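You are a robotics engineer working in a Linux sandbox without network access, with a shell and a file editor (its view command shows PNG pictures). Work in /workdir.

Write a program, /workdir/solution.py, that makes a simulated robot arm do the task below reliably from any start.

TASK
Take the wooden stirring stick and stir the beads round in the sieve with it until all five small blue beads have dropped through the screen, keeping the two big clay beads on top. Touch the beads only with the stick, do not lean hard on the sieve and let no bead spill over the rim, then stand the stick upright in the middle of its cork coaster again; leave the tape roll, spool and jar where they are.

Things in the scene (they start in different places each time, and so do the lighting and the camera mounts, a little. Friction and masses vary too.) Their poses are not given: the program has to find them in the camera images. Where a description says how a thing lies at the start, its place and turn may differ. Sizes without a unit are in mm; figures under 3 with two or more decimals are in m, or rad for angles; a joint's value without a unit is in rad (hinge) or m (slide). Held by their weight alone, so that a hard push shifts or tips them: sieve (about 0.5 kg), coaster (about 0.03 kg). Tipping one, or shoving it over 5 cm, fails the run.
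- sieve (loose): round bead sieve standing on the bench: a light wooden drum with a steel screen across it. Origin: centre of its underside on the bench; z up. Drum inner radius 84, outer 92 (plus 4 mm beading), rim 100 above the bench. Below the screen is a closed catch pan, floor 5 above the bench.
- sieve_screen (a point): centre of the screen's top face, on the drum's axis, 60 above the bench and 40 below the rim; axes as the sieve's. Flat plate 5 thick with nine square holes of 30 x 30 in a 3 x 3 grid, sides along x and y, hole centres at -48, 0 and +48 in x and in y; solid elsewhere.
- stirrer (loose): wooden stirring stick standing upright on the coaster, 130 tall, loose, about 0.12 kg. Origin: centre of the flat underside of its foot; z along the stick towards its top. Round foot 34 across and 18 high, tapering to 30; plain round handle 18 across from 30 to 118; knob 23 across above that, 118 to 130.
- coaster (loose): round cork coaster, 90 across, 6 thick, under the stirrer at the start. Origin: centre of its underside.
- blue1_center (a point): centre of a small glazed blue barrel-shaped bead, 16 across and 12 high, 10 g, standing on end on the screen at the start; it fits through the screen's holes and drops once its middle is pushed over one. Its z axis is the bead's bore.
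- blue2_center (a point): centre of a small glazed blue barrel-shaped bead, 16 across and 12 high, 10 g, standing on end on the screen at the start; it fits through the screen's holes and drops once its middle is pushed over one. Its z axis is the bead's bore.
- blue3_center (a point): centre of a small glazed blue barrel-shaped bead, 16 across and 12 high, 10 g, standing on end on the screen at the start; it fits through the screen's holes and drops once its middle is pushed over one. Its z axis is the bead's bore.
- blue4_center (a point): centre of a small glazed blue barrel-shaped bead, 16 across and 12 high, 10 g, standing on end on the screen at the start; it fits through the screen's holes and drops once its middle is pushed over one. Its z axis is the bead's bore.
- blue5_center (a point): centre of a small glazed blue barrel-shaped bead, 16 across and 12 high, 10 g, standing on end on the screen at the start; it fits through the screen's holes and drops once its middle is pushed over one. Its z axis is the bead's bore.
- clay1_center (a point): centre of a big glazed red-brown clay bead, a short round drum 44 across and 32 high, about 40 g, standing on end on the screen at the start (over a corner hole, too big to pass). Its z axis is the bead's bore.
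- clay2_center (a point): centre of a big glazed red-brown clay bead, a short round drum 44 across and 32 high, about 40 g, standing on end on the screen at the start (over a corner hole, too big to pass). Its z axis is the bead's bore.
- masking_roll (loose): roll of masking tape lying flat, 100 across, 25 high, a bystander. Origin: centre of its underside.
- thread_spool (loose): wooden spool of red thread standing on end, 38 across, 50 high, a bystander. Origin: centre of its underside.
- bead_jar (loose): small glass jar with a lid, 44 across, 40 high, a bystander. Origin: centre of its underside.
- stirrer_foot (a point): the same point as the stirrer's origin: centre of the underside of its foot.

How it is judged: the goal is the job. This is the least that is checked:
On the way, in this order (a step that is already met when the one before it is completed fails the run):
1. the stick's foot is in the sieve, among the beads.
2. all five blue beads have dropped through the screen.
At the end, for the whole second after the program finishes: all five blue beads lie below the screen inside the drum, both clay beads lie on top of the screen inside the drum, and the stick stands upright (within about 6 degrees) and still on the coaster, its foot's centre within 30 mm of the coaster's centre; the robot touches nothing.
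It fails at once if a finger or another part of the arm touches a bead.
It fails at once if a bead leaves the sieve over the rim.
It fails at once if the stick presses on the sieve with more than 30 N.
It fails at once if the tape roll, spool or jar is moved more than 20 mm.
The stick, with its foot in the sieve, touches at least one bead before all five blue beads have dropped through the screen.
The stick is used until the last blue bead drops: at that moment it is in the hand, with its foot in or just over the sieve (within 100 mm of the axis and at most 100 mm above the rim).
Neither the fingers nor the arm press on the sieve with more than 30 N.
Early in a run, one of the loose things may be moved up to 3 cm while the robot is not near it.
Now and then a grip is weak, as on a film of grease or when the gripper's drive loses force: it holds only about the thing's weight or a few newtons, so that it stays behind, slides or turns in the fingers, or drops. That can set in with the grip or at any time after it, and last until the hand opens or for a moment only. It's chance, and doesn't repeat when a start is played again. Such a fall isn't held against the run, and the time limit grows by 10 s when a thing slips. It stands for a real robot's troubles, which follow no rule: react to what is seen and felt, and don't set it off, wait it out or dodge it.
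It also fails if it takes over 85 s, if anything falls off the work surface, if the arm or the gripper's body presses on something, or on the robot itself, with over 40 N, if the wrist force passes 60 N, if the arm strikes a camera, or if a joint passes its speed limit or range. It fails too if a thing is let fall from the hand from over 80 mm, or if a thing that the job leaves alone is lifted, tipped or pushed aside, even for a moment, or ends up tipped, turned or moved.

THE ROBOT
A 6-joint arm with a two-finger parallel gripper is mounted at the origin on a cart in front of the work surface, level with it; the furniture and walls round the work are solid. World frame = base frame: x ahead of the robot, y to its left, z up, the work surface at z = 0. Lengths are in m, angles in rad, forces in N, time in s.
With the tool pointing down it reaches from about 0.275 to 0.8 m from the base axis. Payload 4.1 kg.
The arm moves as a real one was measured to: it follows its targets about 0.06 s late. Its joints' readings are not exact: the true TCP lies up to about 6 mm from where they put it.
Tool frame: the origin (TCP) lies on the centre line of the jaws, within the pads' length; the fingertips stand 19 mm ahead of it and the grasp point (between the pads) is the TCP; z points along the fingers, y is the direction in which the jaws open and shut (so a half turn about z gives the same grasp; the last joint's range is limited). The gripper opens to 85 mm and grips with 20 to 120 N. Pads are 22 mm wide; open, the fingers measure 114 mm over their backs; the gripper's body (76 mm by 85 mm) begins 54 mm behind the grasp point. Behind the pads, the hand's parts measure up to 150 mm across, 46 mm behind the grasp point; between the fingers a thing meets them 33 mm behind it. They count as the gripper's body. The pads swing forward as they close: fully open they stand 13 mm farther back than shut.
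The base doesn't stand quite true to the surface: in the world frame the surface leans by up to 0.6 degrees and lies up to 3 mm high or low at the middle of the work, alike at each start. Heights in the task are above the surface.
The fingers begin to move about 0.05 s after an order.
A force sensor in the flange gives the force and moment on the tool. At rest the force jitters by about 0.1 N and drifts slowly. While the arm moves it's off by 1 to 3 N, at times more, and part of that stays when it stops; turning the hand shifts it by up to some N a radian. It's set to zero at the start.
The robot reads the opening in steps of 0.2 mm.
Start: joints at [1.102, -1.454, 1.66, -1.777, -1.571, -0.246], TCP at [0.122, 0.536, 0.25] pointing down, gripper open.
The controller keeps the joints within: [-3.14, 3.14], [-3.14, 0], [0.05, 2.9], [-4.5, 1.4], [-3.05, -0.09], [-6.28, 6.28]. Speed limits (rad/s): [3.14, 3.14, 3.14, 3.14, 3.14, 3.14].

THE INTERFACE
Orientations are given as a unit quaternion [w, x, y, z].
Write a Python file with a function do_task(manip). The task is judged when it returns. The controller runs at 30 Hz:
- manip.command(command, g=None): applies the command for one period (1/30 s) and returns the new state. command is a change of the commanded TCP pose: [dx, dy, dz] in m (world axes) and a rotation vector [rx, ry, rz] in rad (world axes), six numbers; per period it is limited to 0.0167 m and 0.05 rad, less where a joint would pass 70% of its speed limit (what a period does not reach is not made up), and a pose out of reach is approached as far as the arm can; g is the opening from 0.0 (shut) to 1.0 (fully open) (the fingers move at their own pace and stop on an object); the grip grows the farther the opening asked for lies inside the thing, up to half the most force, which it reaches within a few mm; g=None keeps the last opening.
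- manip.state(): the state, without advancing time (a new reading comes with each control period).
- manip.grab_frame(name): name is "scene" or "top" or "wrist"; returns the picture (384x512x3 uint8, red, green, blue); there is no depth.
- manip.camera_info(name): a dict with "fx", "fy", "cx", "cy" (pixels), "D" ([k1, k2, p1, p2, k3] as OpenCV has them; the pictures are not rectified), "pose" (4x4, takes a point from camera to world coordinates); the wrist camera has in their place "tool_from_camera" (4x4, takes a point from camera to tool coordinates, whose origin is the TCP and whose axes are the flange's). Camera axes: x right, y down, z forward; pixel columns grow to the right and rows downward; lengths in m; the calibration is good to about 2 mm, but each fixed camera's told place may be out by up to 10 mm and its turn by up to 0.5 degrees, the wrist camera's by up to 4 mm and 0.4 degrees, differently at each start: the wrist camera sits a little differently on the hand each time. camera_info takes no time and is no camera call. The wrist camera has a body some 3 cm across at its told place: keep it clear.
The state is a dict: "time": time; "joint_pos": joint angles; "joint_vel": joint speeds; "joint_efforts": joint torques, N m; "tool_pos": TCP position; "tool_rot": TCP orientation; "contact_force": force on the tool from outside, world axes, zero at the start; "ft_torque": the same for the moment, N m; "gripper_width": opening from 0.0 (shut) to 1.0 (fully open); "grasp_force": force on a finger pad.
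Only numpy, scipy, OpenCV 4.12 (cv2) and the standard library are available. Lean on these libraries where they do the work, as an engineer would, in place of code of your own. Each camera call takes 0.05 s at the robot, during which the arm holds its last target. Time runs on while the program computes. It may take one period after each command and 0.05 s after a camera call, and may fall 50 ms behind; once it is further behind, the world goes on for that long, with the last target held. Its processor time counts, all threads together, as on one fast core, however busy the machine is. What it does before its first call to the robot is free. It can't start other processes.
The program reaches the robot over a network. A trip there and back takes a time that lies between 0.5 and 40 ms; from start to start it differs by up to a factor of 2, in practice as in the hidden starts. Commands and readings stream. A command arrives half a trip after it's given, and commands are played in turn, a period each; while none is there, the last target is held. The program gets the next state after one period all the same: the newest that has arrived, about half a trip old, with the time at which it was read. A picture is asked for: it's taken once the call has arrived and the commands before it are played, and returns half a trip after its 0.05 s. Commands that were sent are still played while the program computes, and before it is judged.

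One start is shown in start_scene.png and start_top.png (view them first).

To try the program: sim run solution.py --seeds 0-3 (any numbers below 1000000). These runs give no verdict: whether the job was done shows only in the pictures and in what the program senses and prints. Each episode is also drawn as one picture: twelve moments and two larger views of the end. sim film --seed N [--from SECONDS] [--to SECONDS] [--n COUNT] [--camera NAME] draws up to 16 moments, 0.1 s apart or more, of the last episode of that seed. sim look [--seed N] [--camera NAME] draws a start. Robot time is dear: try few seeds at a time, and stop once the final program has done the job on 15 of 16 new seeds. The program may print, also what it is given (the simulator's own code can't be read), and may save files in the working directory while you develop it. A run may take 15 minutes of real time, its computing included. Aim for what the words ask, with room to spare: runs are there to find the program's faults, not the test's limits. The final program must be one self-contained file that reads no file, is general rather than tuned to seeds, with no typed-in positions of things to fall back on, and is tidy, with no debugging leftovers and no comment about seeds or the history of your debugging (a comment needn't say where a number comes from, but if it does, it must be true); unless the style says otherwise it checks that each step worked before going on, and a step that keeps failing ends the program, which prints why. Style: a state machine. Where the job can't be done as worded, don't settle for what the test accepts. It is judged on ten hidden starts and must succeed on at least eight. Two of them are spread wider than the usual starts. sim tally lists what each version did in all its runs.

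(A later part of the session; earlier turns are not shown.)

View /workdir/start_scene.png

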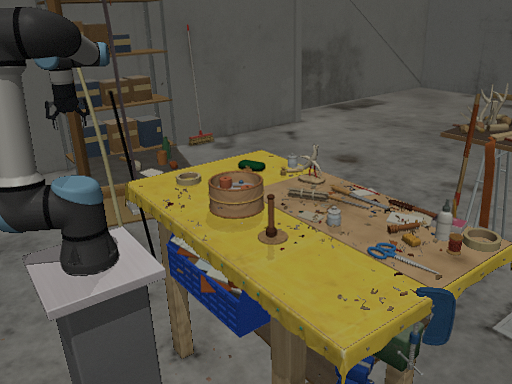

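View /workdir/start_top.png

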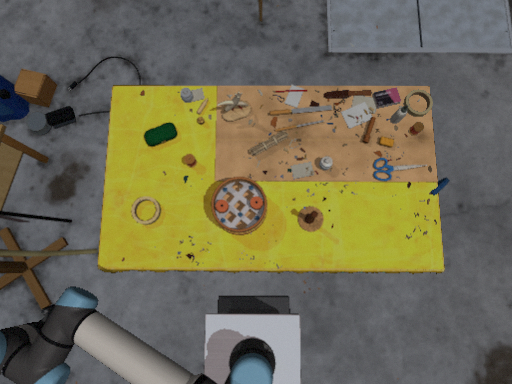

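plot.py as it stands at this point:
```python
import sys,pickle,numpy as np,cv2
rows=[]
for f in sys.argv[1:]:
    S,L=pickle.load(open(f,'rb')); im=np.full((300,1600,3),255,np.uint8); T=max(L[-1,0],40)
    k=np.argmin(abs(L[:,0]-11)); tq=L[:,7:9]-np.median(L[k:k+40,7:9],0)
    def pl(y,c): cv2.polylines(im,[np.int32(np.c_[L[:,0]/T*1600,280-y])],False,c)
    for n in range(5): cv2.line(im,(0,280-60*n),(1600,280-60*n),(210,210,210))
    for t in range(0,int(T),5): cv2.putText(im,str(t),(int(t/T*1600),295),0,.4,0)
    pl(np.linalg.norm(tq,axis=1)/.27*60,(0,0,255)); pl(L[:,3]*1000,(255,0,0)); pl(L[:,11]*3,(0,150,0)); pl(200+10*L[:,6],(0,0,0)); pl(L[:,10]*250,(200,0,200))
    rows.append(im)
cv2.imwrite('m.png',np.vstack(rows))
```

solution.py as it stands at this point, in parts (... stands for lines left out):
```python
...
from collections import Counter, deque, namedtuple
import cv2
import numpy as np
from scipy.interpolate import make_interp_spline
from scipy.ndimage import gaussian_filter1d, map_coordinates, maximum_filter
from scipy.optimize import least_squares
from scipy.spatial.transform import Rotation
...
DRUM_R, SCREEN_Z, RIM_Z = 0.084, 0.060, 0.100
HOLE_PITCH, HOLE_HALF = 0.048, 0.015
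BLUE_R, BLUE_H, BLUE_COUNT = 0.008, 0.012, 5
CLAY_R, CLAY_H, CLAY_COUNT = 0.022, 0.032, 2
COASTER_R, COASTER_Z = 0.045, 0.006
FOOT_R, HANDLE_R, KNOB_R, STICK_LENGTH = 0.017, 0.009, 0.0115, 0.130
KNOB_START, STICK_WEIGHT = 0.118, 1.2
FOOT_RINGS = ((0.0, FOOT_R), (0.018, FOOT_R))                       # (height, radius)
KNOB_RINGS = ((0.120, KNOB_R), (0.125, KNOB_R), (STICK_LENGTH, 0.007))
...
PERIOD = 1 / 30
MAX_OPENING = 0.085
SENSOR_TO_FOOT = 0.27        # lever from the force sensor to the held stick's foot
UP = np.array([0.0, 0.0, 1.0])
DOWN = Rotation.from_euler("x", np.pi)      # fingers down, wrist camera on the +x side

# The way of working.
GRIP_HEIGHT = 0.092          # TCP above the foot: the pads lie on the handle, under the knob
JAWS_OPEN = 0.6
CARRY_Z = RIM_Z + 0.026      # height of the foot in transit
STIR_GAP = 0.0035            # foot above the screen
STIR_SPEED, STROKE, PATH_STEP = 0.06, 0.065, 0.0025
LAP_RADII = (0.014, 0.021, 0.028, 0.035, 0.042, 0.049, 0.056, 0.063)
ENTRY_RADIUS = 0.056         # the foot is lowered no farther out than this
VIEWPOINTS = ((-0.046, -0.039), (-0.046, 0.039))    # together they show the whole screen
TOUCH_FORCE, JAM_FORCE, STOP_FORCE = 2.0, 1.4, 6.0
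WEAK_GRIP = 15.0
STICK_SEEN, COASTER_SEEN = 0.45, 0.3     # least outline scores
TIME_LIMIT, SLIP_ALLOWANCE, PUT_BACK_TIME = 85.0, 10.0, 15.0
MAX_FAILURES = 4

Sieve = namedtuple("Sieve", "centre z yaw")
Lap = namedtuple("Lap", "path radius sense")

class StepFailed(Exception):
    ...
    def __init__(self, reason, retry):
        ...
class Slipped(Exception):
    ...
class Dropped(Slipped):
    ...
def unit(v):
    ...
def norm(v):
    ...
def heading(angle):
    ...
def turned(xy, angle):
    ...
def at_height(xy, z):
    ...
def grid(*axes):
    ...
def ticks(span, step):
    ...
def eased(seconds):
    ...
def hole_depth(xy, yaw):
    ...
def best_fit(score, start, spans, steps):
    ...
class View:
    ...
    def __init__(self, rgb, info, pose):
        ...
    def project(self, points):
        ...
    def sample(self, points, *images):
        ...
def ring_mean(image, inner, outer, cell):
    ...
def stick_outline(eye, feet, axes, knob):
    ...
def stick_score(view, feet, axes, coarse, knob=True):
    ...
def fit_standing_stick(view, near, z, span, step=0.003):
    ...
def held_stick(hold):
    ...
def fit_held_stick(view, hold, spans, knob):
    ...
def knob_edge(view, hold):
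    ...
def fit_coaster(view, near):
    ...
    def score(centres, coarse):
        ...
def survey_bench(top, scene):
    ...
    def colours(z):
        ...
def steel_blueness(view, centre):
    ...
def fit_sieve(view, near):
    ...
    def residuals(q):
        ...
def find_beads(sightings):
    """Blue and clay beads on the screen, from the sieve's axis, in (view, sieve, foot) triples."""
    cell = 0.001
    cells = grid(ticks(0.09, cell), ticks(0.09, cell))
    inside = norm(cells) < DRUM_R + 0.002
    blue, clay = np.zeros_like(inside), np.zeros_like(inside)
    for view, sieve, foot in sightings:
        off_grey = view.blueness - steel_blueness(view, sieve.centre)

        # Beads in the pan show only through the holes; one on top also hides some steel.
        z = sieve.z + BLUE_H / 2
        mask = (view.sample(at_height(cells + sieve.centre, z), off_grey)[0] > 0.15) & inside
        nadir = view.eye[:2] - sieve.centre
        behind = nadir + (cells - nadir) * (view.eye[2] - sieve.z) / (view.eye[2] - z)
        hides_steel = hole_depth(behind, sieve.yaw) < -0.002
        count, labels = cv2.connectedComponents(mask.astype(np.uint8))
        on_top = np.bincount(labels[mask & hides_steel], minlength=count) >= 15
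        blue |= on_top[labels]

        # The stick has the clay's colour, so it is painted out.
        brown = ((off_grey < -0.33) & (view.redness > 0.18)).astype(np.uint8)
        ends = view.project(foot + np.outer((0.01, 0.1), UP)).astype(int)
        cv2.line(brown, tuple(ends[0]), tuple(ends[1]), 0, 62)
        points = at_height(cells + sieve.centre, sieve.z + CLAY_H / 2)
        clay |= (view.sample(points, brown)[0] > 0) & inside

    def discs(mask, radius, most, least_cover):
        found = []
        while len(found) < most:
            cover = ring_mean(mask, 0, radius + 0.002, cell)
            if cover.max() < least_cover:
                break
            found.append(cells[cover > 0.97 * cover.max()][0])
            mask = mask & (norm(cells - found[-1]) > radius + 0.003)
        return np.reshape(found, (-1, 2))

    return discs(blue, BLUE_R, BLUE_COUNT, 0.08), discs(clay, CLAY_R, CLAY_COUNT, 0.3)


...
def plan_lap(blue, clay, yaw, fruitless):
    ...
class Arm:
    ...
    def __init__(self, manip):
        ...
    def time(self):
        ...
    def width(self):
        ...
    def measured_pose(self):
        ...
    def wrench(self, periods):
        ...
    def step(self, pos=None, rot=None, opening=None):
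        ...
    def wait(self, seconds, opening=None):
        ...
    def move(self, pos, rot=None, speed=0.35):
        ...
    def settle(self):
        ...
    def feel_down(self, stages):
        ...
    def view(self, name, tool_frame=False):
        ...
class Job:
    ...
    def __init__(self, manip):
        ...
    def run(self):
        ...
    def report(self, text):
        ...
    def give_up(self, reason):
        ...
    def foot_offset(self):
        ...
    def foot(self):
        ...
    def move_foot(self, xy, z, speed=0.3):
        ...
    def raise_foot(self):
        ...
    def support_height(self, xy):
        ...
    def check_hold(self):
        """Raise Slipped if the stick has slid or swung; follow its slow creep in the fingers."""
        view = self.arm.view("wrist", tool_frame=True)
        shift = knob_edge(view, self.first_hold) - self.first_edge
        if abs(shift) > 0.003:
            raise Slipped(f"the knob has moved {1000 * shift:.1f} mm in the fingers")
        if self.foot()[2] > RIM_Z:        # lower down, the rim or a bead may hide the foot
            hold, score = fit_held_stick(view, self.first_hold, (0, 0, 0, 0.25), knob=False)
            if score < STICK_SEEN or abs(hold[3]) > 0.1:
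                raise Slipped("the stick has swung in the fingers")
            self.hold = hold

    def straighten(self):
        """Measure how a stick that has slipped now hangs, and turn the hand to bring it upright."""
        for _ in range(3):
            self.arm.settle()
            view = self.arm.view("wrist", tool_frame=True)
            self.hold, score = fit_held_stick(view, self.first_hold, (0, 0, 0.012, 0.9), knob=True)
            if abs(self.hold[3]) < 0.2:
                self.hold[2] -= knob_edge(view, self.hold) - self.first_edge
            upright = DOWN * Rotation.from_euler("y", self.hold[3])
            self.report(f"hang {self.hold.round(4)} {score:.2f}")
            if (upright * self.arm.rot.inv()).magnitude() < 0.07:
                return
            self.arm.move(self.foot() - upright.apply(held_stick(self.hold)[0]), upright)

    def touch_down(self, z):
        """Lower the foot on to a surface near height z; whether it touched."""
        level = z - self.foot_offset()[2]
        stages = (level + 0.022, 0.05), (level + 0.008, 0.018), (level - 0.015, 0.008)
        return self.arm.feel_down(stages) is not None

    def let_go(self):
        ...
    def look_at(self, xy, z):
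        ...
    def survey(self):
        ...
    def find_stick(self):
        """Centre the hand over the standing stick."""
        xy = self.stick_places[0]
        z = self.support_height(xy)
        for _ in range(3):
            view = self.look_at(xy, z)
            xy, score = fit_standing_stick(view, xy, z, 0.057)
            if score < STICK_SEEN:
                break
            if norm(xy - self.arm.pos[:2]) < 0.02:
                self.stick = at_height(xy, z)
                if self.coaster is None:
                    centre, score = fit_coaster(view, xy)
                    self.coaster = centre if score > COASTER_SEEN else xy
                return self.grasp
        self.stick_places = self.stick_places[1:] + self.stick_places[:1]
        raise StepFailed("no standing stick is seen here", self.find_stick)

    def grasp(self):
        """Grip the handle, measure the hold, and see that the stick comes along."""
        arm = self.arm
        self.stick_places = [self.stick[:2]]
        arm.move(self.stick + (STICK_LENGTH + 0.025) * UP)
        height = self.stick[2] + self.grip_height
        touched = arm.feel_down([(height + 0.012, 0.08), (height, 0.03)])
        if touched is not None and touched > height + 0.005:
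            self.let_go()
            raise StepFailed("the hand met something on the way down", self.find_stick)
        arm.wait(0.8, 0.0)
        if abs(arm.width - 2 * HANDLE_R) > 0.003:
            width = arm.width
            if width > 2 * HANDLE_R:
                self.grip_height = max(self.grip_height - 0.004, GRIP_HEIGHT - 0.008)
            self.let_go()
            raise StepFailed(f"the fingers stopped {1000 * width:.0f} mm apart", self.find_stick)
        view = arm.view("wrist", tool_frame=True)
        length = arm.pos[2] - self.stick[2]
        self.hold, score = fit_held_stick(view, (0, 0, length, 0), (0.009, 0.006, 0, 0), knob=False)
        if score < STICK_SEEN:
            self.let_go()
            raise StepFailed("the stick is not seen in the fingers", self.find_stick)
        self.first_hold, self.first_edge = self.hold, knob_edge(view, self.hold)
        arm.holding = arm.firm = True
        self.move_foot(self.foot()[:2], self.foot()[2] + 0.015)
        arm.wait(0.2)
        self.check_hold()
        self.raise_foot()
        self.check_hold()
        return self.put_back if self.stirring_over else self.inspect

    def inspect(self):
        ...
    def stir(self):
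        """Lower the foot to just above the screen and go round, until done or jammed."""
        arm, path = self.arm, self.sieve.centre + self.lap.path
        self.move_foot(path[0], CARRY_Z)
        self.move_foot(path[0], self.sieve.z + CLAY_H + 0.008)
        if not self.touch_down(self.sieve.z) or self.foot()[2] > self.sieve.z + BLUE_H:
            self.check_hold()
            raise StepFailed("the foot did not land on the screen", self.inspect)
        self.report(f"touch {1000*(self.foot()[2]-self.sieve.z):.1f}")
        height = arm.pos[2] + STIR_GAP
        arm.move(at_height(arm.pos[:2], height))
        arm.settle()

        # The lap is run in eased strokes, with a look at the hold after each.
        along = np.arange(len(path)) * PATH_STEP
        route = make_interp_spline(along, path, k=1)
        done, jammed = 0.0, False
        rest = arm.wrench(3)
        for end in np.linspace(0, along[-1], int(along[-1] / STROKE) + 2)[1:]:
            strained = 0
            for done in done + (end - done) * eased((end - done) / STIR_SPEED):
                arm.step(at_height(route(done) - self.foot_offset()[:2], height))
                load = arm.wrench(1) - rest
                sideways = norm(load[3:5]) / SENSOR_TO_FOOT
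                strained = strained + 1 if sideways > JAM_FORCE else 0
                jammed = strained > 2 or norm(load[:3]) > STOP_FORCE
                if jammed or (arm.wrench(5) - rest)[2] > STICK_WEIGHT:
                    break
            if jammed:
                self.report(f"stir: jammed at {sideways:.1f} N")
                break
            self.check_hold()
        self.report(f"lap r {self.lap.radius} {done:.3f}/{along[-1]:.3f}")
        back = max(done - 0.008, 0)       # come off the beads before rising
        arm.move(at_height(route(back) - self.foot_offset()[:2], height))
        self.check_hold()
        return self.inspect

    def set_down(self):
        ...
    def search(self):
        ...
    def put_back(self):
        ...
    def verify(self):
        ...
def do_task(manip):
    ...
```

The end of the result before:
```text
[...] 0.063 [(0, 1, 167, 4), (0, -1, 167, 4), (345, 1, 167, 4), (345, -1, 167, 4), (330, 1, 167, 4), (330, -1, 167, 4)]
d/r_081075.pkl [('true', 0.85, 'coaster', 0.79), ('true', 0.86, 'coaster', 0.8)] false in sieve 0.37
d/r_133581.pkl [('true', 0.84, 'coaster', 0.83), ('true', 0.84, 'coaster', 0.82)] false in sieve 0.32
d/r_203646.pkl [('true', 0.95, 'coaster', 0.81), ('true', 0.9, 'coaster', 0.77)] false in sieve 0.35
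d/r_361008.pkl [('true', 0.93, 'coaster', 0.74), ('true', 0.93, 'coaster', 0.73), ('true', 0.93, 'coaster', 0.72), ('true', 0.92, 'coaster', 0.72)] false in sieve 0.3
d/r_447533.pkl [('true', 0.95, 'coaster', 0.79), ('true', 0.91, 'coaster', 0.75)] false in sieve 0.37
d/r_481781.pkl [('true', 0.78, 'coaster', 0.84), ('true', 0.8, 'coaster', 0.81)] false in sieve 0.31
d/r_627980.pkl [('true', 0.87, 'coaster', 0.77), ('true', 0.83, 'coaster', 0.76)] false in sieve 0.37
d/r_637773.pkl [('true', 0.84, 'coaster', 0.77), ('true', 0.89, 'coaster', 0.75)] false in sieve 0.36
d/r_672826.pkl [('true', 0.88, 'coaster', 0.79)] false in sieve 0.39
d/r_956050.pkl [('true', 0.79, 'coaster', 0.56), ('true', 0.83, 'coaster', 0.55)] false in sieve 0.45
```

```bash
cd /workdir; python3 - <<'E'
s=open('solution.py').read()
s=s.replace("STICK_SEEN, COASTER_SEEN = 0.45, 0.3 ","STICK_SEEN, HELD_SEEN, COASTER_SEEN = 0.56, 0.4, 0.3 ")
s=s.replace("if score < STICK_SEEN or abs(hold[3])","if score < HELD_SEEN or abs(hold[3])")
s=s.replace('''        if score < STICK_SEEN:
            self.let_go()''','''        if score < HELD_SEEN:
            self.let_go()''')
open('solution.py','w').write(s)
E
cat > inj.txt <<'E'

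class _Inj(_Rec):
    t0=None; over=False; g=.212; job=None; low=None
    def state(s): return s.spoof(s.m.state())
    def spoof(s,st):
        if s.t0 is not None and not s.over and MODE=="grease": st=dict(st,grasp_force=57.)
        return st
    def command(s,c,g=None):
        st=s.m.state(); j=s.job
        if s.t0 is None and j.arm.firm and WHEN(j,st):
            s.t0=st["time"]; print("inject",MODE,s.t0)
        if s.t0 is not None and not s.over:
            if g is not None and g>.3: s.over=True
            elif MODE=="drop":
                g=.4
                if st["time"]>s.t0+.35: g=0.; s.over=True
            else:
                if st["time"]>s.t0+.2: s.g+=np.clip((st["grasp_force"]-.8)*.0002,-.0002,.001)
                g=s.g
                if st["time"]>s.t0+DUR: g=0.; s.over=True
        return s.spoof(_Rec.command(s,c,g))
def do_task(m):
    r=_Inj(m); j=Job(r); r.job=j
    try: j.run()
    finally:
        name="d/i_%s.pkl"%TAG; print(name)
        _p.dump((r.shots,np.array(r.log)),open(name,"wb"))
E
cat > inj.sh <<'E'
# tag mode dur seed when
(cat solution.py rec.txt inj.txt; echo "TAG='$1';MODE='$2';DUR=$3;WHEN=lambda j,st:$5") > dev_$1.py; sim run dev_$1.py --seeds $4
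E
bash inj.sh a grease 99 24 "j.lap and j.foot()[2]<.07 and st['time']>18"; bash inj.sh b drop 0 28 "j.foot()[2]>.11 and norm(j.foot()[:2]-j.coaster)>.1"; bash inj.sh c drop 0 30 "j.lap is None and norm(j.foot()[:2]-j.sieve.centre)<.062"
```

```text
seed 24: ran (54.49 s, 0.47 s of it while the program computed)
  peaks (forces smoothed over 0.04 s; joint_speed as a share of its limit): {'wrist_N': 8.09, 'joint_speed': 0.35}
  printed:
     11.3 s  5 blue and 2 clay beads on the screen, sieve at [0.506 0.043]
     14.0 s  touch 6.2
    inject grease 18.0083
     22.1 s  lap r 0.063 0.415/0.415
     24.8 s  1 blue and 2 clay beads on the screen, sieve at [0.506 0.043]
     27.4 s  touch 7.5
     30.4 s  lap r 0.035 0.135/0.135
     31.9 s  inspect: the stick has swung in the fingers
     34.2 s  hang [-0.0008 -0.0019  0.0874  0.0875] 0.56
     34.7 s  hang [-0.0008 -0.0019  0.0937  0.25  ] 0.50
     35.3 s  hang [-0.0008 -0.0019  0.0964 -0.0688] 0.31
     46.5 s  0 blue and 2 clay beads on the screen, sieve at [0.506 0.043]
     53.2 s  the stick stands 2 mm from the coaster's centre
     53.2 s  done
    d/i_a.pkl
seed 24 drawn, picture: /workdir/pics/film_16_24.png
1 run
seed 28: ran (17.61 s, 0.07 s of it while the program computed)
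  peaks (forces smoothed over 0.04 s; joint_speed as a share of its limit): {'wrist_N': 3.44, 'joint_speed': 0.23}
  printed:
      5.5 s  grasp: the grip has gone weak
      5.8 s  hang [ 0.     -0.0011  0.0907  0.0188] 0.74
    inject drop 12.525
     12.6 s  inspect: the grip has gone weak
     13.2 s  set_down: the hand is empty
     15.1 s  find_stick: no standing stick is seen here
     15.5 s  find_stick: no standing stick is seen here
     15.9 s  find_stick: no standing stick is seen here
     16.3 s  find_stick: no standing stick is seen here
     16.3 s  stopped: find_stick keeps failing: no standing stick is seen here
    d/i_b.pkl
seed 28 drawn, picture: /workdir/pics/film_17_28.png
1 run
seed 30: ran (12.87 s, 0.07 s of it while the program computed)
  peaks (forces smoothed over 0.04 s; joint_speed as a share of its limit): {'wrist_N': 3.33, 'joint_speed': 0.21}
  printed:
    inject drop 7.875
      8.0 s  inspect: the grip has gone weak
      8.5 s  set_down: the hand is empty
     10.4 s  find_stick: no standing stick is seen here
     10.8 s  find_stick: no standing stick is seen here
     11.2 s  find_stick: no standing stick is seen here
     11.6 s  find_stick: no standing stick is seen here
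     11.6 s  stopped: find_stick keeps failing: no standing stick is seen here
    d/i_c.pkl
seed 30 drawn, picture: /workdir/pics/film_18_30.png
1 run
```

```bash
cd /workdir; python3 plot.py d/i_a.pkl d/i_b.pkl d/i_c.pkl; python3 -c "
import pickle,numpy as np,cv2
np.set_printoptions(precision=3,suppress=True,linewidth=200)
S,L=pickle.load(open('d/i_b.pkl','rb')); print(L[(L[:,0]>4.5)&(L[:,0]<8.6)][::3][:,[0,3,6,10,11]])
ims=[s['rgb'][...,::-1] for s in S if 4<s['st']['time']<7][:2]+[S[-1]['rgb'][...,::-1]]
S,L=pickle.load(open('d/i_a.pkl','rb')); ims+=[s['rgb'][...,::-1] for s in S if 31<s['st']['time']<36][-5:]
S,L=pickle.load(open('d/i_c.pkl','rb')); ims+=[S[-1]['rgb'][...,::-1]]
print(len(ims)); ims+=[ims[0]*0]*3
cv2.imwrite('m2.png',np.vstack([np.hstack(ims[i:i+3]) for i in range(0,9,3)]))
"
```

View /workdir/m.png

View /workdir/m2.png

```text
[[ 4.525  0.101  0.927  0.599  0.   ]
 [ 4.625  0.098  0.34   0.599  0.   ]
 [ 4.725  0.098  0.474  0.473  0.   ]
 [ 4.825  0.098  0.524  0.298  0.   ]
 [ 4.925  0.098  1.052  0.195 57.433]
 [ 5.025  0.098  0.836  0.195 57.457]
 [ 5.125  0.098 -0.71   0.197 45.264]
 [ 5.225  0.098 -0.641  0.206 13.224]
 [ 5.325  0.098 -0.354  0.206 12.8  ]
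 [ 5.508  0.098 -0.886  0.206 12.812]
 [ 5.608  0.098 -0.619  0.206 12.876]
 [ 5.708  0.098 -0.587  0.206 12.876]
 [ 5.892  0.098 -0.625  0.206 12.847]
 [ 5.992  0.098 -0.542  0.206 12.835]
 [ 6.092  0.098 -1.193  0.206 12.831]
 [ 6.192  0.098 -0.928  0.206 12.83 ]
 [ 6.292  0.098 -0.759  0.206 12.83 ]
 [ 6.392  0.098  0.593  0.206 12.914]
 [ 6.492  0.097  1.242  0.206 12.842]
 [ 6.592  0.097 -0.915  0.206 12.648]
 [ 6.692  0.098  0.19   0.332  0.   ]
 [ 6.792  0.098  0.28   0.508  0.   ]
 [ 6.892  0.098  0.376  0.599  0.   ]
 [ 6.992  0.098  0.194  0.599  0.   ]
 [ 7.092  0.098 -0.233  0.599  0.   ]
 [ 7.192  0.103 -1.582  0.599  0.   ]
 [ 7.292  0.12  -0.383  0.599  0.   ]
 [ 7.392  0.143  0.545  0.599  0.   ]
 [ 7.492  0.163  0.704  0.599  0.   ]
 [ 7.592  0.173  1.655  0.599  0.   ]
 [ 7.692  0.174 -0.673  0.599  0.   ]
 [ 7.792  0.18   0.704  0.599  0.   ]
 [ 7.892  0.181  0.342  0.599  0.   ]
 [ 7.992  0.181  0.207  0.599  0.   ]
 [ 8.175  0.181  1.197  0.599  0.   ]
 [ 8.275  0.173  1.396  0.599  0.   ]
 [ 8.375  0.163 -1.26   0.599  0.   ]
 [ 8.475  0.161  0.058  0.599  0.   ]
 [ 8.575  0.161  0.267  0.599  0.   ]]
8
```

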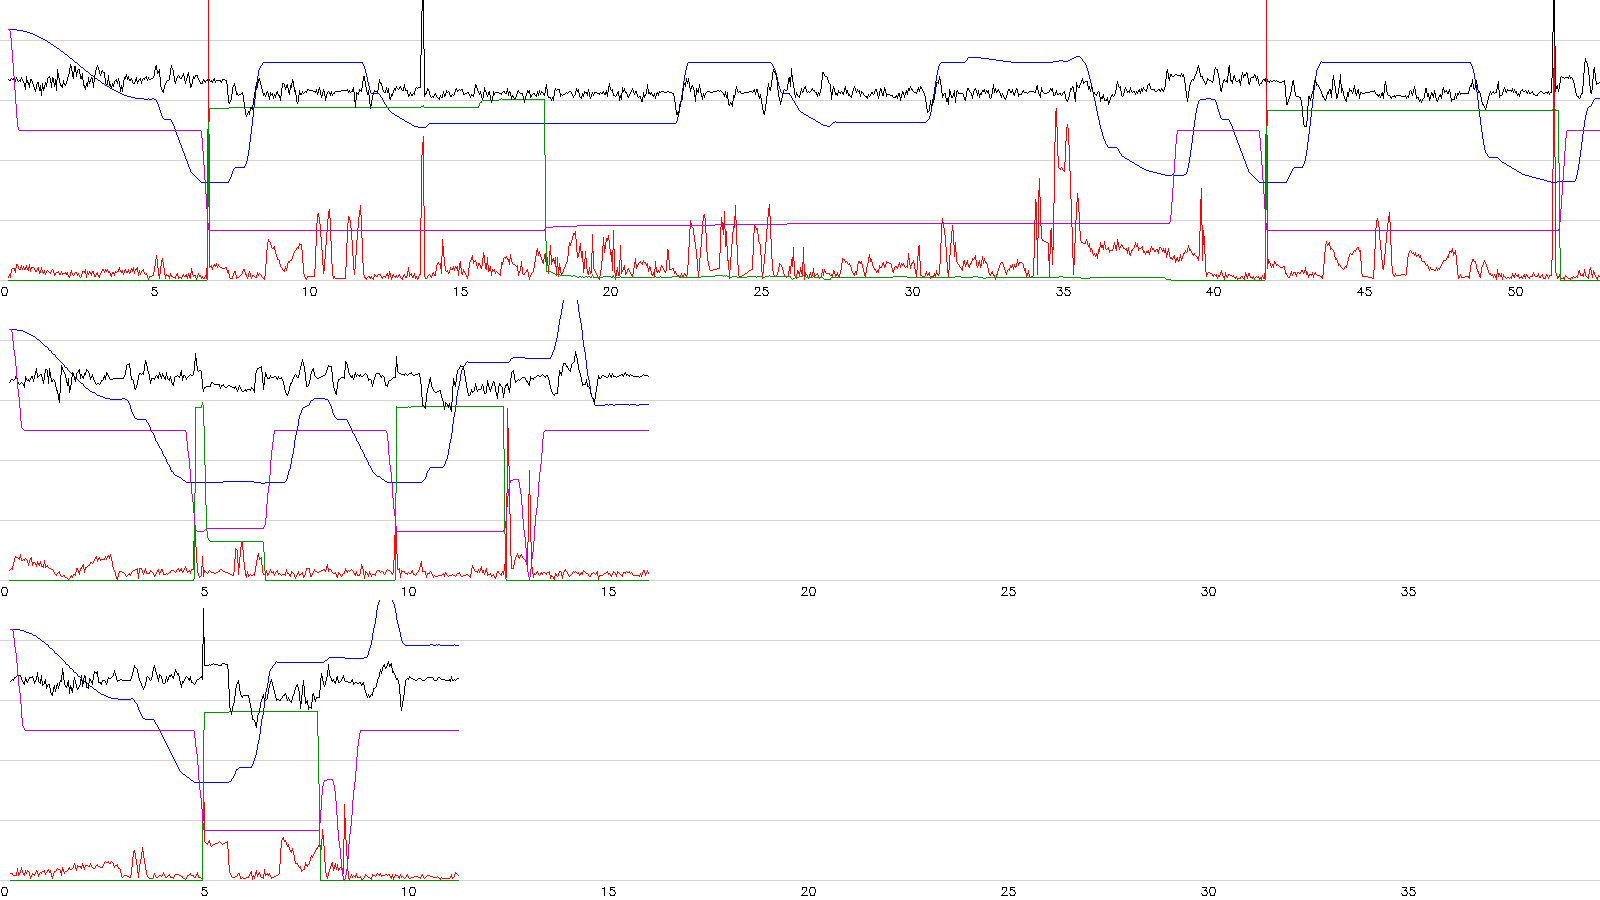

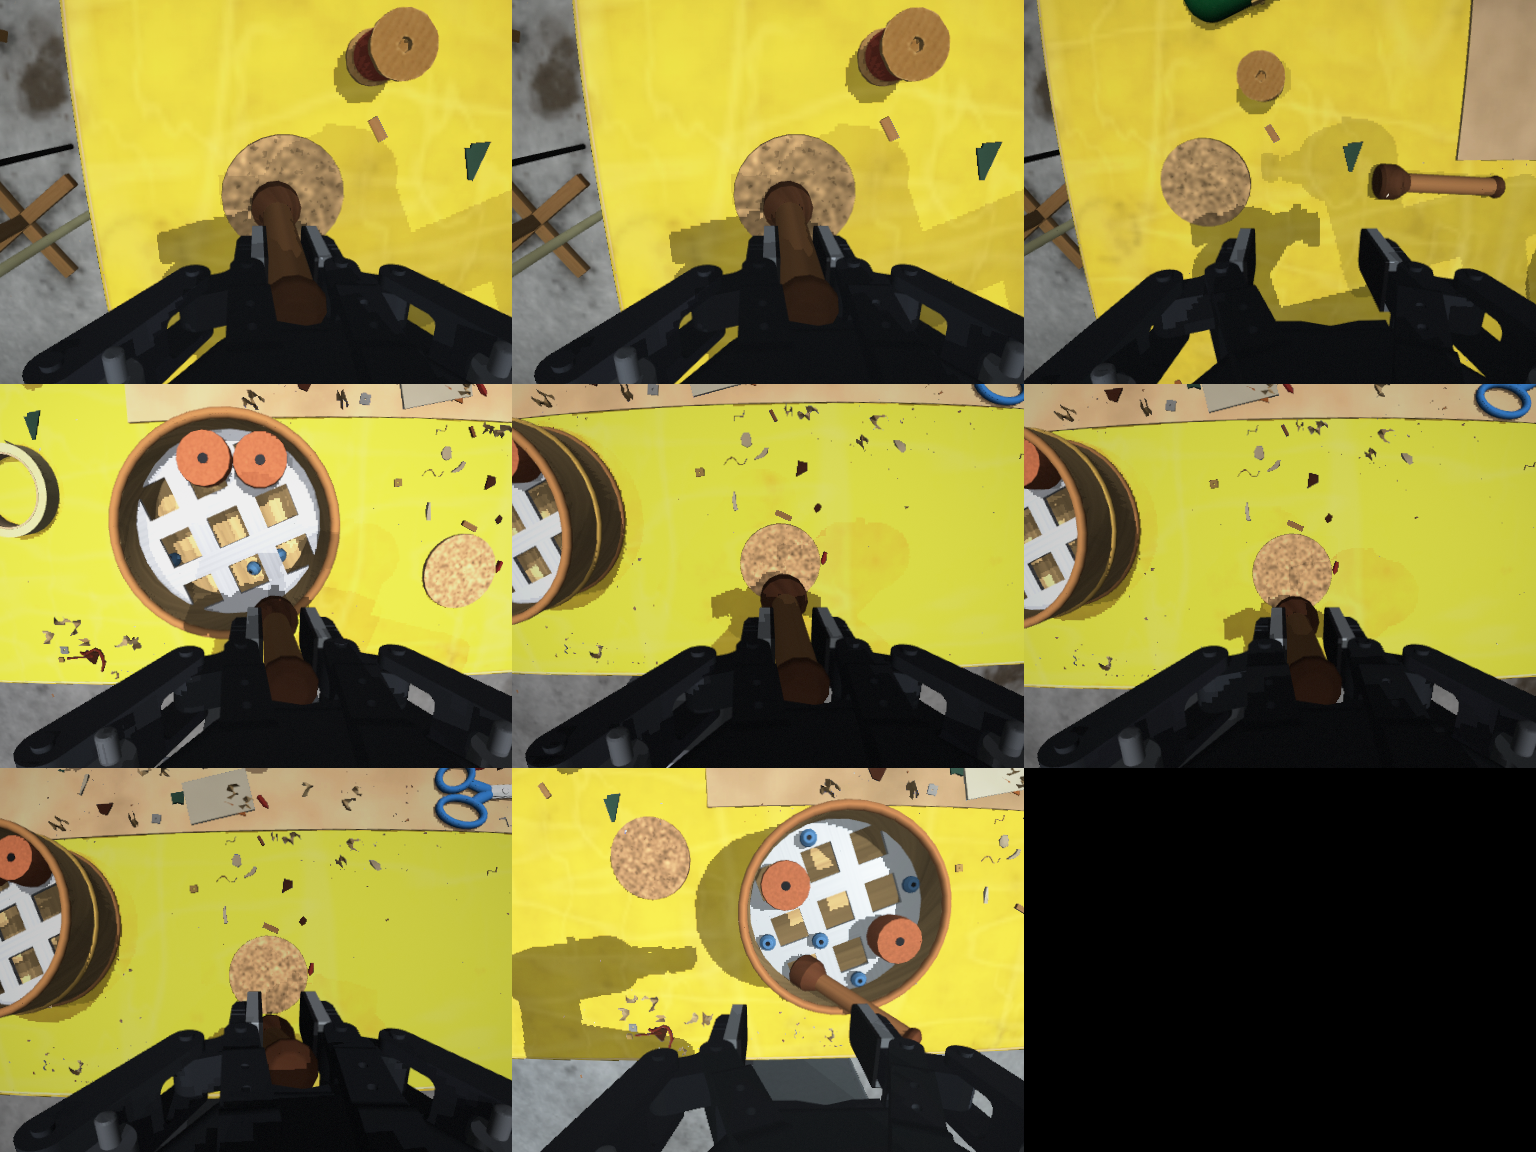

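```bash
cd /workdir; python3 - <<'E'
s=open('solution.py').read()
def rep(a,b):
    global s
    assert s.count(a)>=1,a
    s=s.replace(a,b)
def between(a,b,new):
    global s
    i=s.index(a); j=s.index(b,i); s=s[:i]+new+s[j:]
between("    def straighten","    def touch_down",'''    def straighten(self):
        """Turn the hand to bring upright a stick that has stuck askew in the fingers."""
        swings = []
        for _ in range(3):                # a loose stick sways, and needs no help
            self.arm.settle()
            view = self.arm.view("wrist", tool_frame=True)
            hold, score = fit_held_stick(view, self.first_hold, (0, 0, 0.01, 0.9), knob=True)
            swings.append(hold[3])
            self.report(f"hang {hold.round(4)} {score:.2f}")
        swing = min(swings, key=abs) if np.ptp(swings) < 0.12 else 0.0
        self.hold = np.r_[self.first_hold[:3], swing]
        if abs(swing) > 0.1:
            upright = DOWN * Rotation.from_euler("y", -swing)
            self.arm.move(self.foot() - upright.apply(held_stick(self.hold)[0]), upright)

''')
rep("WEAK_GRIP = 15.0","WEAK_GRIP = 30.0")
rep("JAWS_OPEN = 0.6","JAWS_OPEN = 0.55")
rep("if not self.touch_down(self.sieve.z) or self.foot()[2] > self.sieve.z + BLUE_H:","if not self.touch_down(SCREEN_Z) or self.foot()[2] > SCREEN_Z + 0.009:")
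rep("self.foot()[2]-self.sieve.z","self.foot()[2]-SCREEN_Z")
rep("self.sieve.z + CLAY_H + 0.008","SCREEN_Z + CLAY_H + 0.008")
open('solution.py','w').write(s)
E
python3 -c "
from solution import *
h=np.array([0,0,.09,.4]); f,a=held_stick(h)
for sg in (1,-1): print(sg,(DOWN*Rotation.from_euler('y',sg*.4)).apply(a).round(3))"
cat > t10.py <<'E'
from solution import *
import pickle,glob
ims=[]
for f in sorted(glob.glob('d/r_*.pkl')):
    S,L=pickle.load(open(f,'rb')); k=0; prev=None; sight=[]
    for s in S:
        p=s['st']['tool_pos']
        if s['name']!='wrist' or p[2]<.2 or s['st']['gripper_width']>.3: continue
        if prev is not None and norm(p-prev)<.001 and len(sight)<2:
            T=np.eye(4);T[:3,:3]=Rotation.from_quat(np.roll(s['st']['tool_rot'],-1)).as_matrix();T[:3,3]=p
            v=View(s['rgb'],s['info'],T@s['info']['tool_from_camera']); sv=fit_sieve(v,p[:2]+[.046,0])
            if sv: sight.append((v,sv,p-[0,0,.092]))
        prev=p
    b,c=find_beads(sight)
    for v,sv,_ in sight:
        g=steel_blueness(v,sv.centre); ringp=heading(np.linspace(0,6.28,12))
        bb=v.sample(at_height(sv.centre+b[:,None]+.0045*ringp,sv.z+.01),v.blueness)[0]-g
        cb,cr=v.sample(at_height(sv.centre+c[:,None]+.012*ringp,sv.z+.03),v.blueness,v.redness)
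        print(f,'steel %.2f'%g,'blue',np.median(bb,1).round(2),'clay',(np.median(cb,1)-g).round(2),np.median(cr,1).round(2))
    ims.append(v.rgb[:256,128:428,::-1])
cv2.imwrite('m.png',np.vstack([np.hstack(ims[:5]),np.hstack(ims[5:10])]))
# survey with the coaster pasted elsewhere
rng=np.random.default_rng(0); bad=0;n=0
for f in sorted(glob.glob('d/r_*.pkl')):
    S,L=pickle.load(open(f,'rb')); t,sc=S[:2]
    top=View(t['rgb'],t['info'],t['info']['pose']); sv,pl=survey_bench(top,View(sc['rgb'],sc['info'],sc['info']['pose']))
    u=top.project(np.r_[pl[0],.006]).round().astype(int); blank=View(0*sc['rgb'],sc['info'],sc['info']['pose'])
    for xy in ([.62,-.25],[.66,-.3],[.68,.14],[.3,-.3],[.33,.5]):
        im=t['rgb'].copy(); w=top.project(np.r_[xy,.006]).round().astype(int)
        m=norm(grid(np.arange(-25,26),np.arange(-25,26)))
        patch=im[u[1]-25:u[1]+26,u[0]-25:u[0]+26].copy()
        im[u[1]-25:u[1]+26,u[0]-25:u[0]+26][m<24]=np.median(patch[m>22],0)
        im[w[1]-25:w[1]+26,w[0]-25:w[0]+26][m<13]=patch[m<13]
        _,q=survey_bench(View(im,t['info'],t['info']['pose']),blank); r=[i for i,a in enumerate(q) if norm(a-xy)<.03]
        print(r,end=' ')
    print(f)
E
python3 t10.py
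```

View /workdir/m.png

```text
1 [0. 0. 1.]
-1 [0.717 0.    0.697]
d/r_081075.pkl steel 0.00 blue [0.25 0.22 0.28 0.27 0.26] clay [-0.44 -0.44] [0.28 0.27]
d/r_081075.pkl steel 0.00 blue [ 0.28  0.27  0.29  0.27 -0.39] clay [-0.44 -0.44] [0.27 0.27]
d/r_133581.pkl steel 0.01 blue [0.31 0.29 0.3  0.28 0.3 ] clay [-0.44 -0.44] [0.27 0.27]
d/r_133581.pkl steel 0.01 blue [-0.41  0.28  0.3   0.29  0.3 ] clay [-0.44 -0.44] [0.27 0.27]
d/r_203646.pkl steel 0.03 blue [0.29 0.3  0.3  0.3  0.27] clay [-0.44 -0.43] [0.25 0.23]
d/r_203646.pkl steel 0.03 blue [0.29 0.3  0.28 0.29 0.29] clay [-0.44 -0.44] [0.25 0.25]
d/r_361008.pkl steel 0.03 blue [0.3  0.31 0.3  0.33 0.32] clay [-0.44 -0.43] [0.26 0.25]
d/r_361008.pkl steel 0.02 blue [ 0.29 -0.4   0.29  0.33  0.33] clay [-0.43 -0.43] [0.24 0.24]
d/r_447533.pkl steel 0.01 blue [0.28 0.29 0.29 0.3  0.27] clay [-0.43 -0.43] [0.25 0.25]
d/r_447533.pkl steel 0.01 blue [0.29 0.29 0.3  0.3  0.27] clay [-0.43 -0.43] [0.26 0.25]
d/r_481781.pkl steel 0.01 blue [ 0.28  0.25 -0.34  0.3   0.27] clay [-0.4  -0.42] [0.23 0.24]
d/r_481781.pkl steel 0.01 blue [0.26 0.26 0.29 0.29 0.24] clay [-0.42 -0.42] [0.24 0.24]
d/r_627980.pkl steel -0.00 blue [0.16 0.19 0.15 0.14 0.06] clay [-0.43 -0.42] [0.27 0.26]
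d/r_627980.pkl steel 0.00 blue [0.21 0.11 0.14 0.12 0.08] clay [-0.41 -0.42] [0.26 0.26]
d/r_637773.pkl steel 0.05 blue [0.27 0.26 0.26 0.26 0.25] clay [-0.46 -0.46] [0.25 0.26]
d/r_637773.pkl steel 0.03 blue [0.27 0.27 0.3  0.31 0.3 ] clay [-0.45 -0.44] [0.26 0.26]
d/r_672826.pkl steel 0.00 blue [ 0.3   0.33 -0.4   0.32  0.26] clay [-0.42 -0.43] [0.25 0.26]
d/r_672826.pkl steel 0.00 blue [0.3  0.32 0.32 0.32 0.3 ] clay [-0.42 -0.41] [0.25 0.25]
d/r_956050.pkl steel 0.02 blue [0.19 0.21 0.2  0.2  0.18] clay [-0.44 -0.44] [0.27 0.27]
d/r_956050.pkl steel 0.03 blue [0.27 0.29 0.22 0.13 0.17] clay [-0.45 -0.39] [0.28 0.24]
[0] [0] [0, 1] [0] [0] d/r_081075.pkl
[0] [0] [0] [0] [0] d/r_133581.pkl
[0] [0] [0] [0] [0] d/r_203646.pkl
[0] [0] [0] [0] [0] d/r_361008.pkl
[0] [0] [0] [0] [0] d/r_447533.pkl
[0] [0] [0] [0] [0] d/r_481781.pkl
[0] [0] [0] [0] [0] d/r_627980.pkl
[0] [0] [0] [0] [0] d/r_637773.pkl
[0] [0] [0] [0] [0] d/r_672826.pkl
[0] [0] [0] [0] [0] d/r_956050.pkl
```

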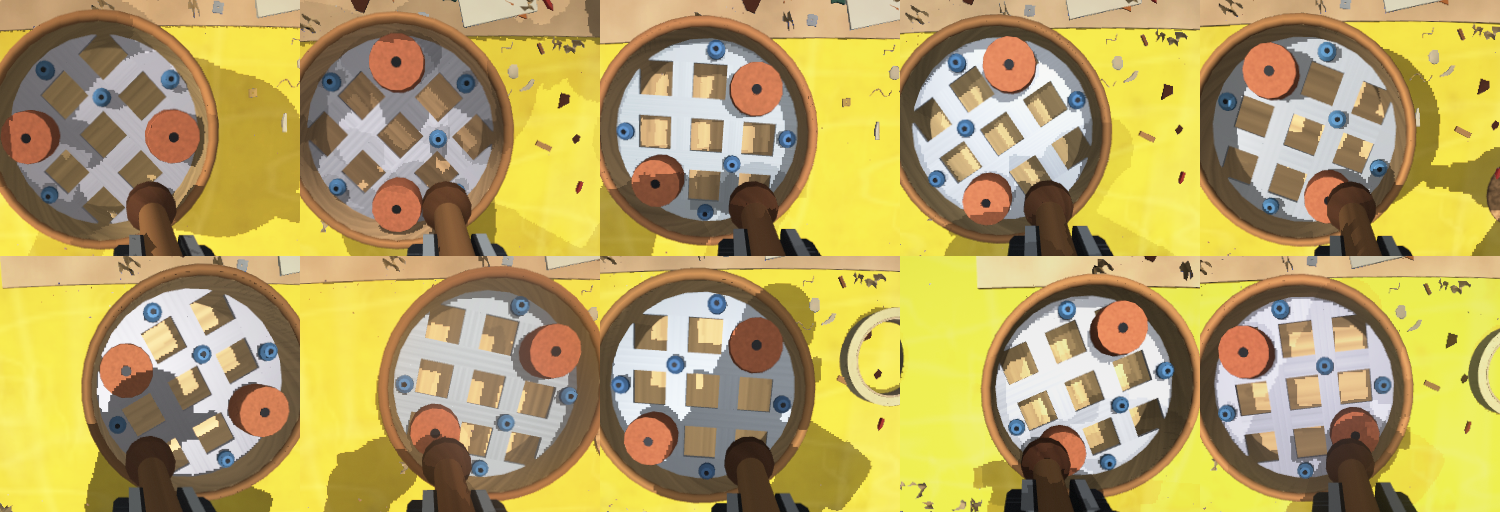

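```bash
cd /workdir; sed -i 's/Rotation.from_euler("y", -swing)/Rotation.from_euler("y", swing)/' solution.py
cat > t11.py <<'E'
from solution import *
import pickle,glob
ims=[]
for f in sorted(glob.glob('d/r_*.pkl')):
    S,L=pickle.load(open(f,'rb')); prev=None; out=[]
    for s in S:
        p=s['st']['tool_pos']
        if s['name']!='wrist' or p[2]<.2 or s['st']['gripper_width']>.3: continue
        if prev is not None and norm(p-prev)<.001:
            T=np.eye(4);T[:3,:3]=Rotation.from_quat(np.roll(s['st']['tool_rot'],-1)).as_matrix();T[:3,3]=p
            v=View(s['rgb'],s['info'],T@s['info']['tool_from_camera']); sv=fit_sieve(v,p[:2]+[.046,0])
            if sv:
                c=grid(ticks(.09,.001),ticks(.09,.001)); o=v.sample(at_height(c+sv.centre,sv.z),v.blueness-steel_blueness(v,sv.centre))[0]
                m=(hole_depth(c,sv.yaw)<-.002)&(norm(c)<.084); out.append([int((o[m]>t).sum()) for t in (.04,.06,.08,.15)])
                if f[4:10] in('627980','956050','081075') and len(out)<=2: ims.append(np.vstack([cv2.resize(v.sample(at_height(c+sv.centre,sv.z),v.rgb)[0][...,::-1],None,fx=1.5,fy=1.5),cv2.resize(cv2.applyColorMap(np.uint8(np.clip(o*420+128,0,255)),cv2.COLORMAP_TURBO),None,fx=1.5,fy=1.5)]))
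        prev=p
    print(f,out[:2],out[-4:])
cv2.imwrite('m.png',np.hstack(ims))
E
python3 t11.py
```

View /workdir/m.png

```text
d/r_081075.pkl [[1092, 1040, 994, 864], [951, 902, 857, 750]] [[210, 201, 196, 171], [200, 193, 183, 158], [0, 0, 0, 0], [0, 0, 0, 0]]
d/r_133581.pkl [[1231, 1173, 1121, 975], [974, 924, 886, 766]] [[238, 225, 215, 186], [0, 0, 0, 0], [0, 0, 0, 0], [0, 0, 0, 0]]
d/r_203646.pkl [[1232, 1175, 1119, 966], [1250, 1173, 1119, 968]] [[249, 233, 224, 192], [242, 229, 221, 184], [0, 0, 0, 0], [0, 0, 0, 0]]
d/r_361008.pkl [[1206, 1139, 1087, 948], [974, 912, 878, 759]] [[205, 197, 186, 162], [0, 0, 0, 0], [0, 0, 0, 0], [0, 0, 0, 0]]
d/r_447533.pkl [[1207, 1163, 1100, 960], [1207, 1154, 1111, 948]] [[73, 71, 65, 55], [98, 95, 92, 81], [0, 0, 0, 0], [0, 0, 0, 0]]
d/r_481781.pkl [[963, 919, 867, 742], [1182, 1122, 1062, 929]] [[0, 0, 0, 0], [0, 0, 0, 0], [0, 0, 0, 0], [0, 0, 0, 0]]
d/r_627980.pkl [[1062, 996, 934, 720], [1060, 979, 920, 700]] [[228, 213, 201, 155], [229, 211, 197, 158], [0, 0, 0, 0], [0, 0, 0, 0]]
d/r_637773.pkl [[1151, 1093, 1045, 885], [1206, 1135, 1071, 925]] [[207, 196, 189, 167], [194, 184, 179, 151], [0, 0, 0, 0], [0, 0, 0, 0]]
d/r_672826.pkl [[979, 917, 879, 771], [1230, 1152, 1112, 968]] [[253, 235, 227, 193], [270, 227, 223, 185], [27, 0, 0, 0], [0, 0, 0, 0]]
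d/r_956050.pkl [[1108, 1049, 991, 826], [1118, 1054, 994, 844]] [[204, 191, 180, 156], [198, 186, 180, 150], [0, 0, 0, 0], [0, 0, 0, 0]]
```

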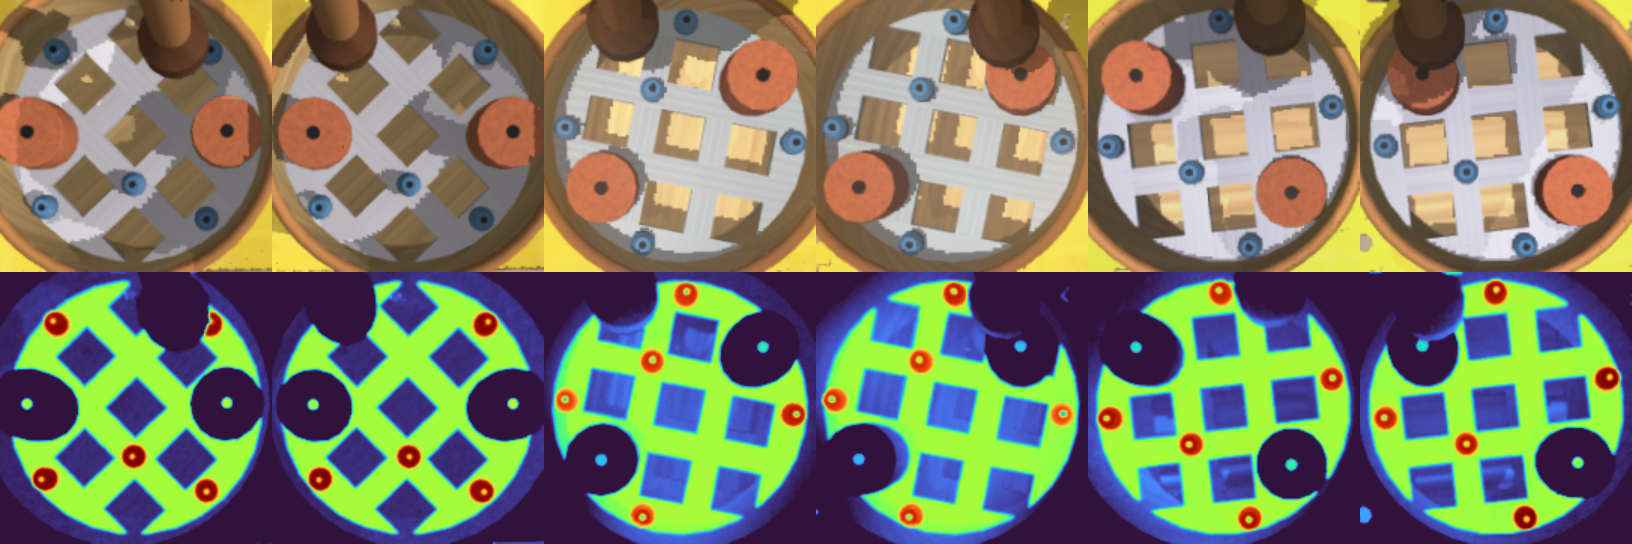

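```bash
cd /workdir; sed -i 's/off_grey)\[0\] > 0.15)/off_grey)[0] > 0.09)/' solution.py
sed -i 's/MODE=="grease"/MODE in("grease","loose")/; s/^                g=s.g/                g=.232 if MODE=="loose" else s.g/' inj.txt
bash inj.sh d loose 99 40 "j.lap and j.foot()[2]<.07 and st['time']>17.5"; bash inj.sh e loose 0.9 41 "j.lap and j.foot()[2]<.07 and st['time']>17.5"; bash inj.sh f loose 99 42 "j.stirring_over and norm(j.foot()[:2]-j.sieve.centre)>.12"
```

```text
seed 40: ran (35.84 s, 0.28 s of it while the program computed)
  peaks (forces smoothed over 0.04 s; joint_speed as a share of its limit): {'wrist_N': 3.19, 'joint_speed': 0.4}
  printed:
     14.2 s  5 blue and 2 clay beads on the screen, sieve at [ 0.506 -0.027]
    inject loose 17.5333
     19.0 s  touch -9.5
     20.2 s  stir: jammed at 1.6 N
     20.2 s  lap r 0.049 0.053/0.328
     21.9 s  inspect: the knob has moved 12.8 mm in the fingers
     25.6 s  hang [-0.0015 -0.0019  0.1017  0.2312] 0.38
     25.9 s  hang [-0.0015 -0.0019  0.1017  0.2312] 0.38
     26.3 s  hang [-0.0015 -0.0019  0.1017  0.2312] 0.38
     33.3 s  find_stick: no standing stick is seen here
     33.7 s  find_stick: no standing stick is seen here
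     34.1 s  find_stick: no standing stick is seen here
     34.5 s  find_stick: no standing stick is seen here
     34.5 s  stopped: find_stick keeps failing: no standing stick is seen here
    d/i_d.pkl
seed 40 drawn, picture: /workdir/pics/film_19_40.png
1 run
seed 41: ran (73.29 s, 0.68 s of it while the program computed)
  peaks (forces smoothed over 0.04 s; joint_speed as a share of its limit): {'wrist_N': 7.99, 'joint_speed': 0.22}
  printed:
      8.8 s  grasp: the grip has gone weak
      9.2 s  hang [0.0004 0.0011 0.0942 0.0188] 0.80
      9.5 s  hang [0.0004 0.0011 0.0942 0.0125] 0.80
      9.8 s  hang [0.0004 0.0011 0.0942 0.0125] 0.80
     21.2 s  5 blue and 2 clay beads on the screen, sieve at [0.513 0.055]
    inject loose 23.4167
     24.4 s  stir: the grip has gone weak
     29.2 s  hang [0.0004 0.0011 0.0942 0.0125] 0.83
     29.5 s  hang [0.0004 0.0011 0.0942 0.0125] 0.83
     29.8 s  hang [0.0004 0.0011 0.0942 0.0125] 0.82
     41.9 s  5 blue and 2 clay beads on the screen, sieve at [0.513 0.055]
     45.2 s  touch 1.1
     53.2 s  lap r 0.063 0.415/0.415
     55.7 s  1 blue and 2 clay beads on the screen, sieve at [0.513 0.055]
     59.2 s  touch 1.0
     62.0 s  lap r 0.035 0.130/0.130
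     64.4 s  0 blue and 2 clay beads on the screen, sieve at [0.513 0.055]
     72.0 s  the stick stands 2 mm from the coaster's centre
     72.0 s  done
    d/i_e.pkl
seed 41 drawn, picture: /workdir/pics/film_20_41.png
1 run
seed 42: ran (54.08 s, 0.48 s of it while the program computed)
  peaks (forces smoothed over 0.04 s; joint_speed as a share of its limit): {'wrist_N': 10.39, 'joint_speed': 0.23}
  printed:
      8.3 s  grasp: the grip has gone weak
      8.6 s  hang [-0.0015 -0.0011  0.0952  0.0062] 0.79
      8.9 s  hang [-0.0015 -0.0011  0.0952  0.0062] 0.76
      9.3 s  hang [-0.0015 -0.0011  0.0952  0.0125] 0.76
     20.4 s  5 blue and 2 clay beads on the screen, sieve at [0.506 0.075]
     23.8 s  touch 1.8
     31.8 s  lap r 0.063 0.415/0.415
     34.4 s  1 blue and 2 clay beads on the screen, sieve at [0.505 0.075]
     37.8 s  touch 1.4
     40.6 s  lap r 0.035 0.130/0.130
     43.0 s  0 blue and 2 clay beads on the screen, sieve at [0.505 0.075]
    inject loose 43.7417
     45.5 s  put_back: the knob has moved -7.7 mm in the fingers
     45.8 s  hang [-0.0015 -0.0008  0.1032  0.025 ] 0.78
     46.1 s  hang [-0.0015 -0.0008  0.1037 -0.0125] 0.87
     46.4 s  hang [-0.0015 -0.0008  0.1027  0.0312] 0.77
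     52.8 s  the stick stands 2 mm from the coaster's centre
     52.8 s  done
    d/i_f.pkl
seed 42 drawn, picture: /workdir/pics/film_21_42.png
1 run
```

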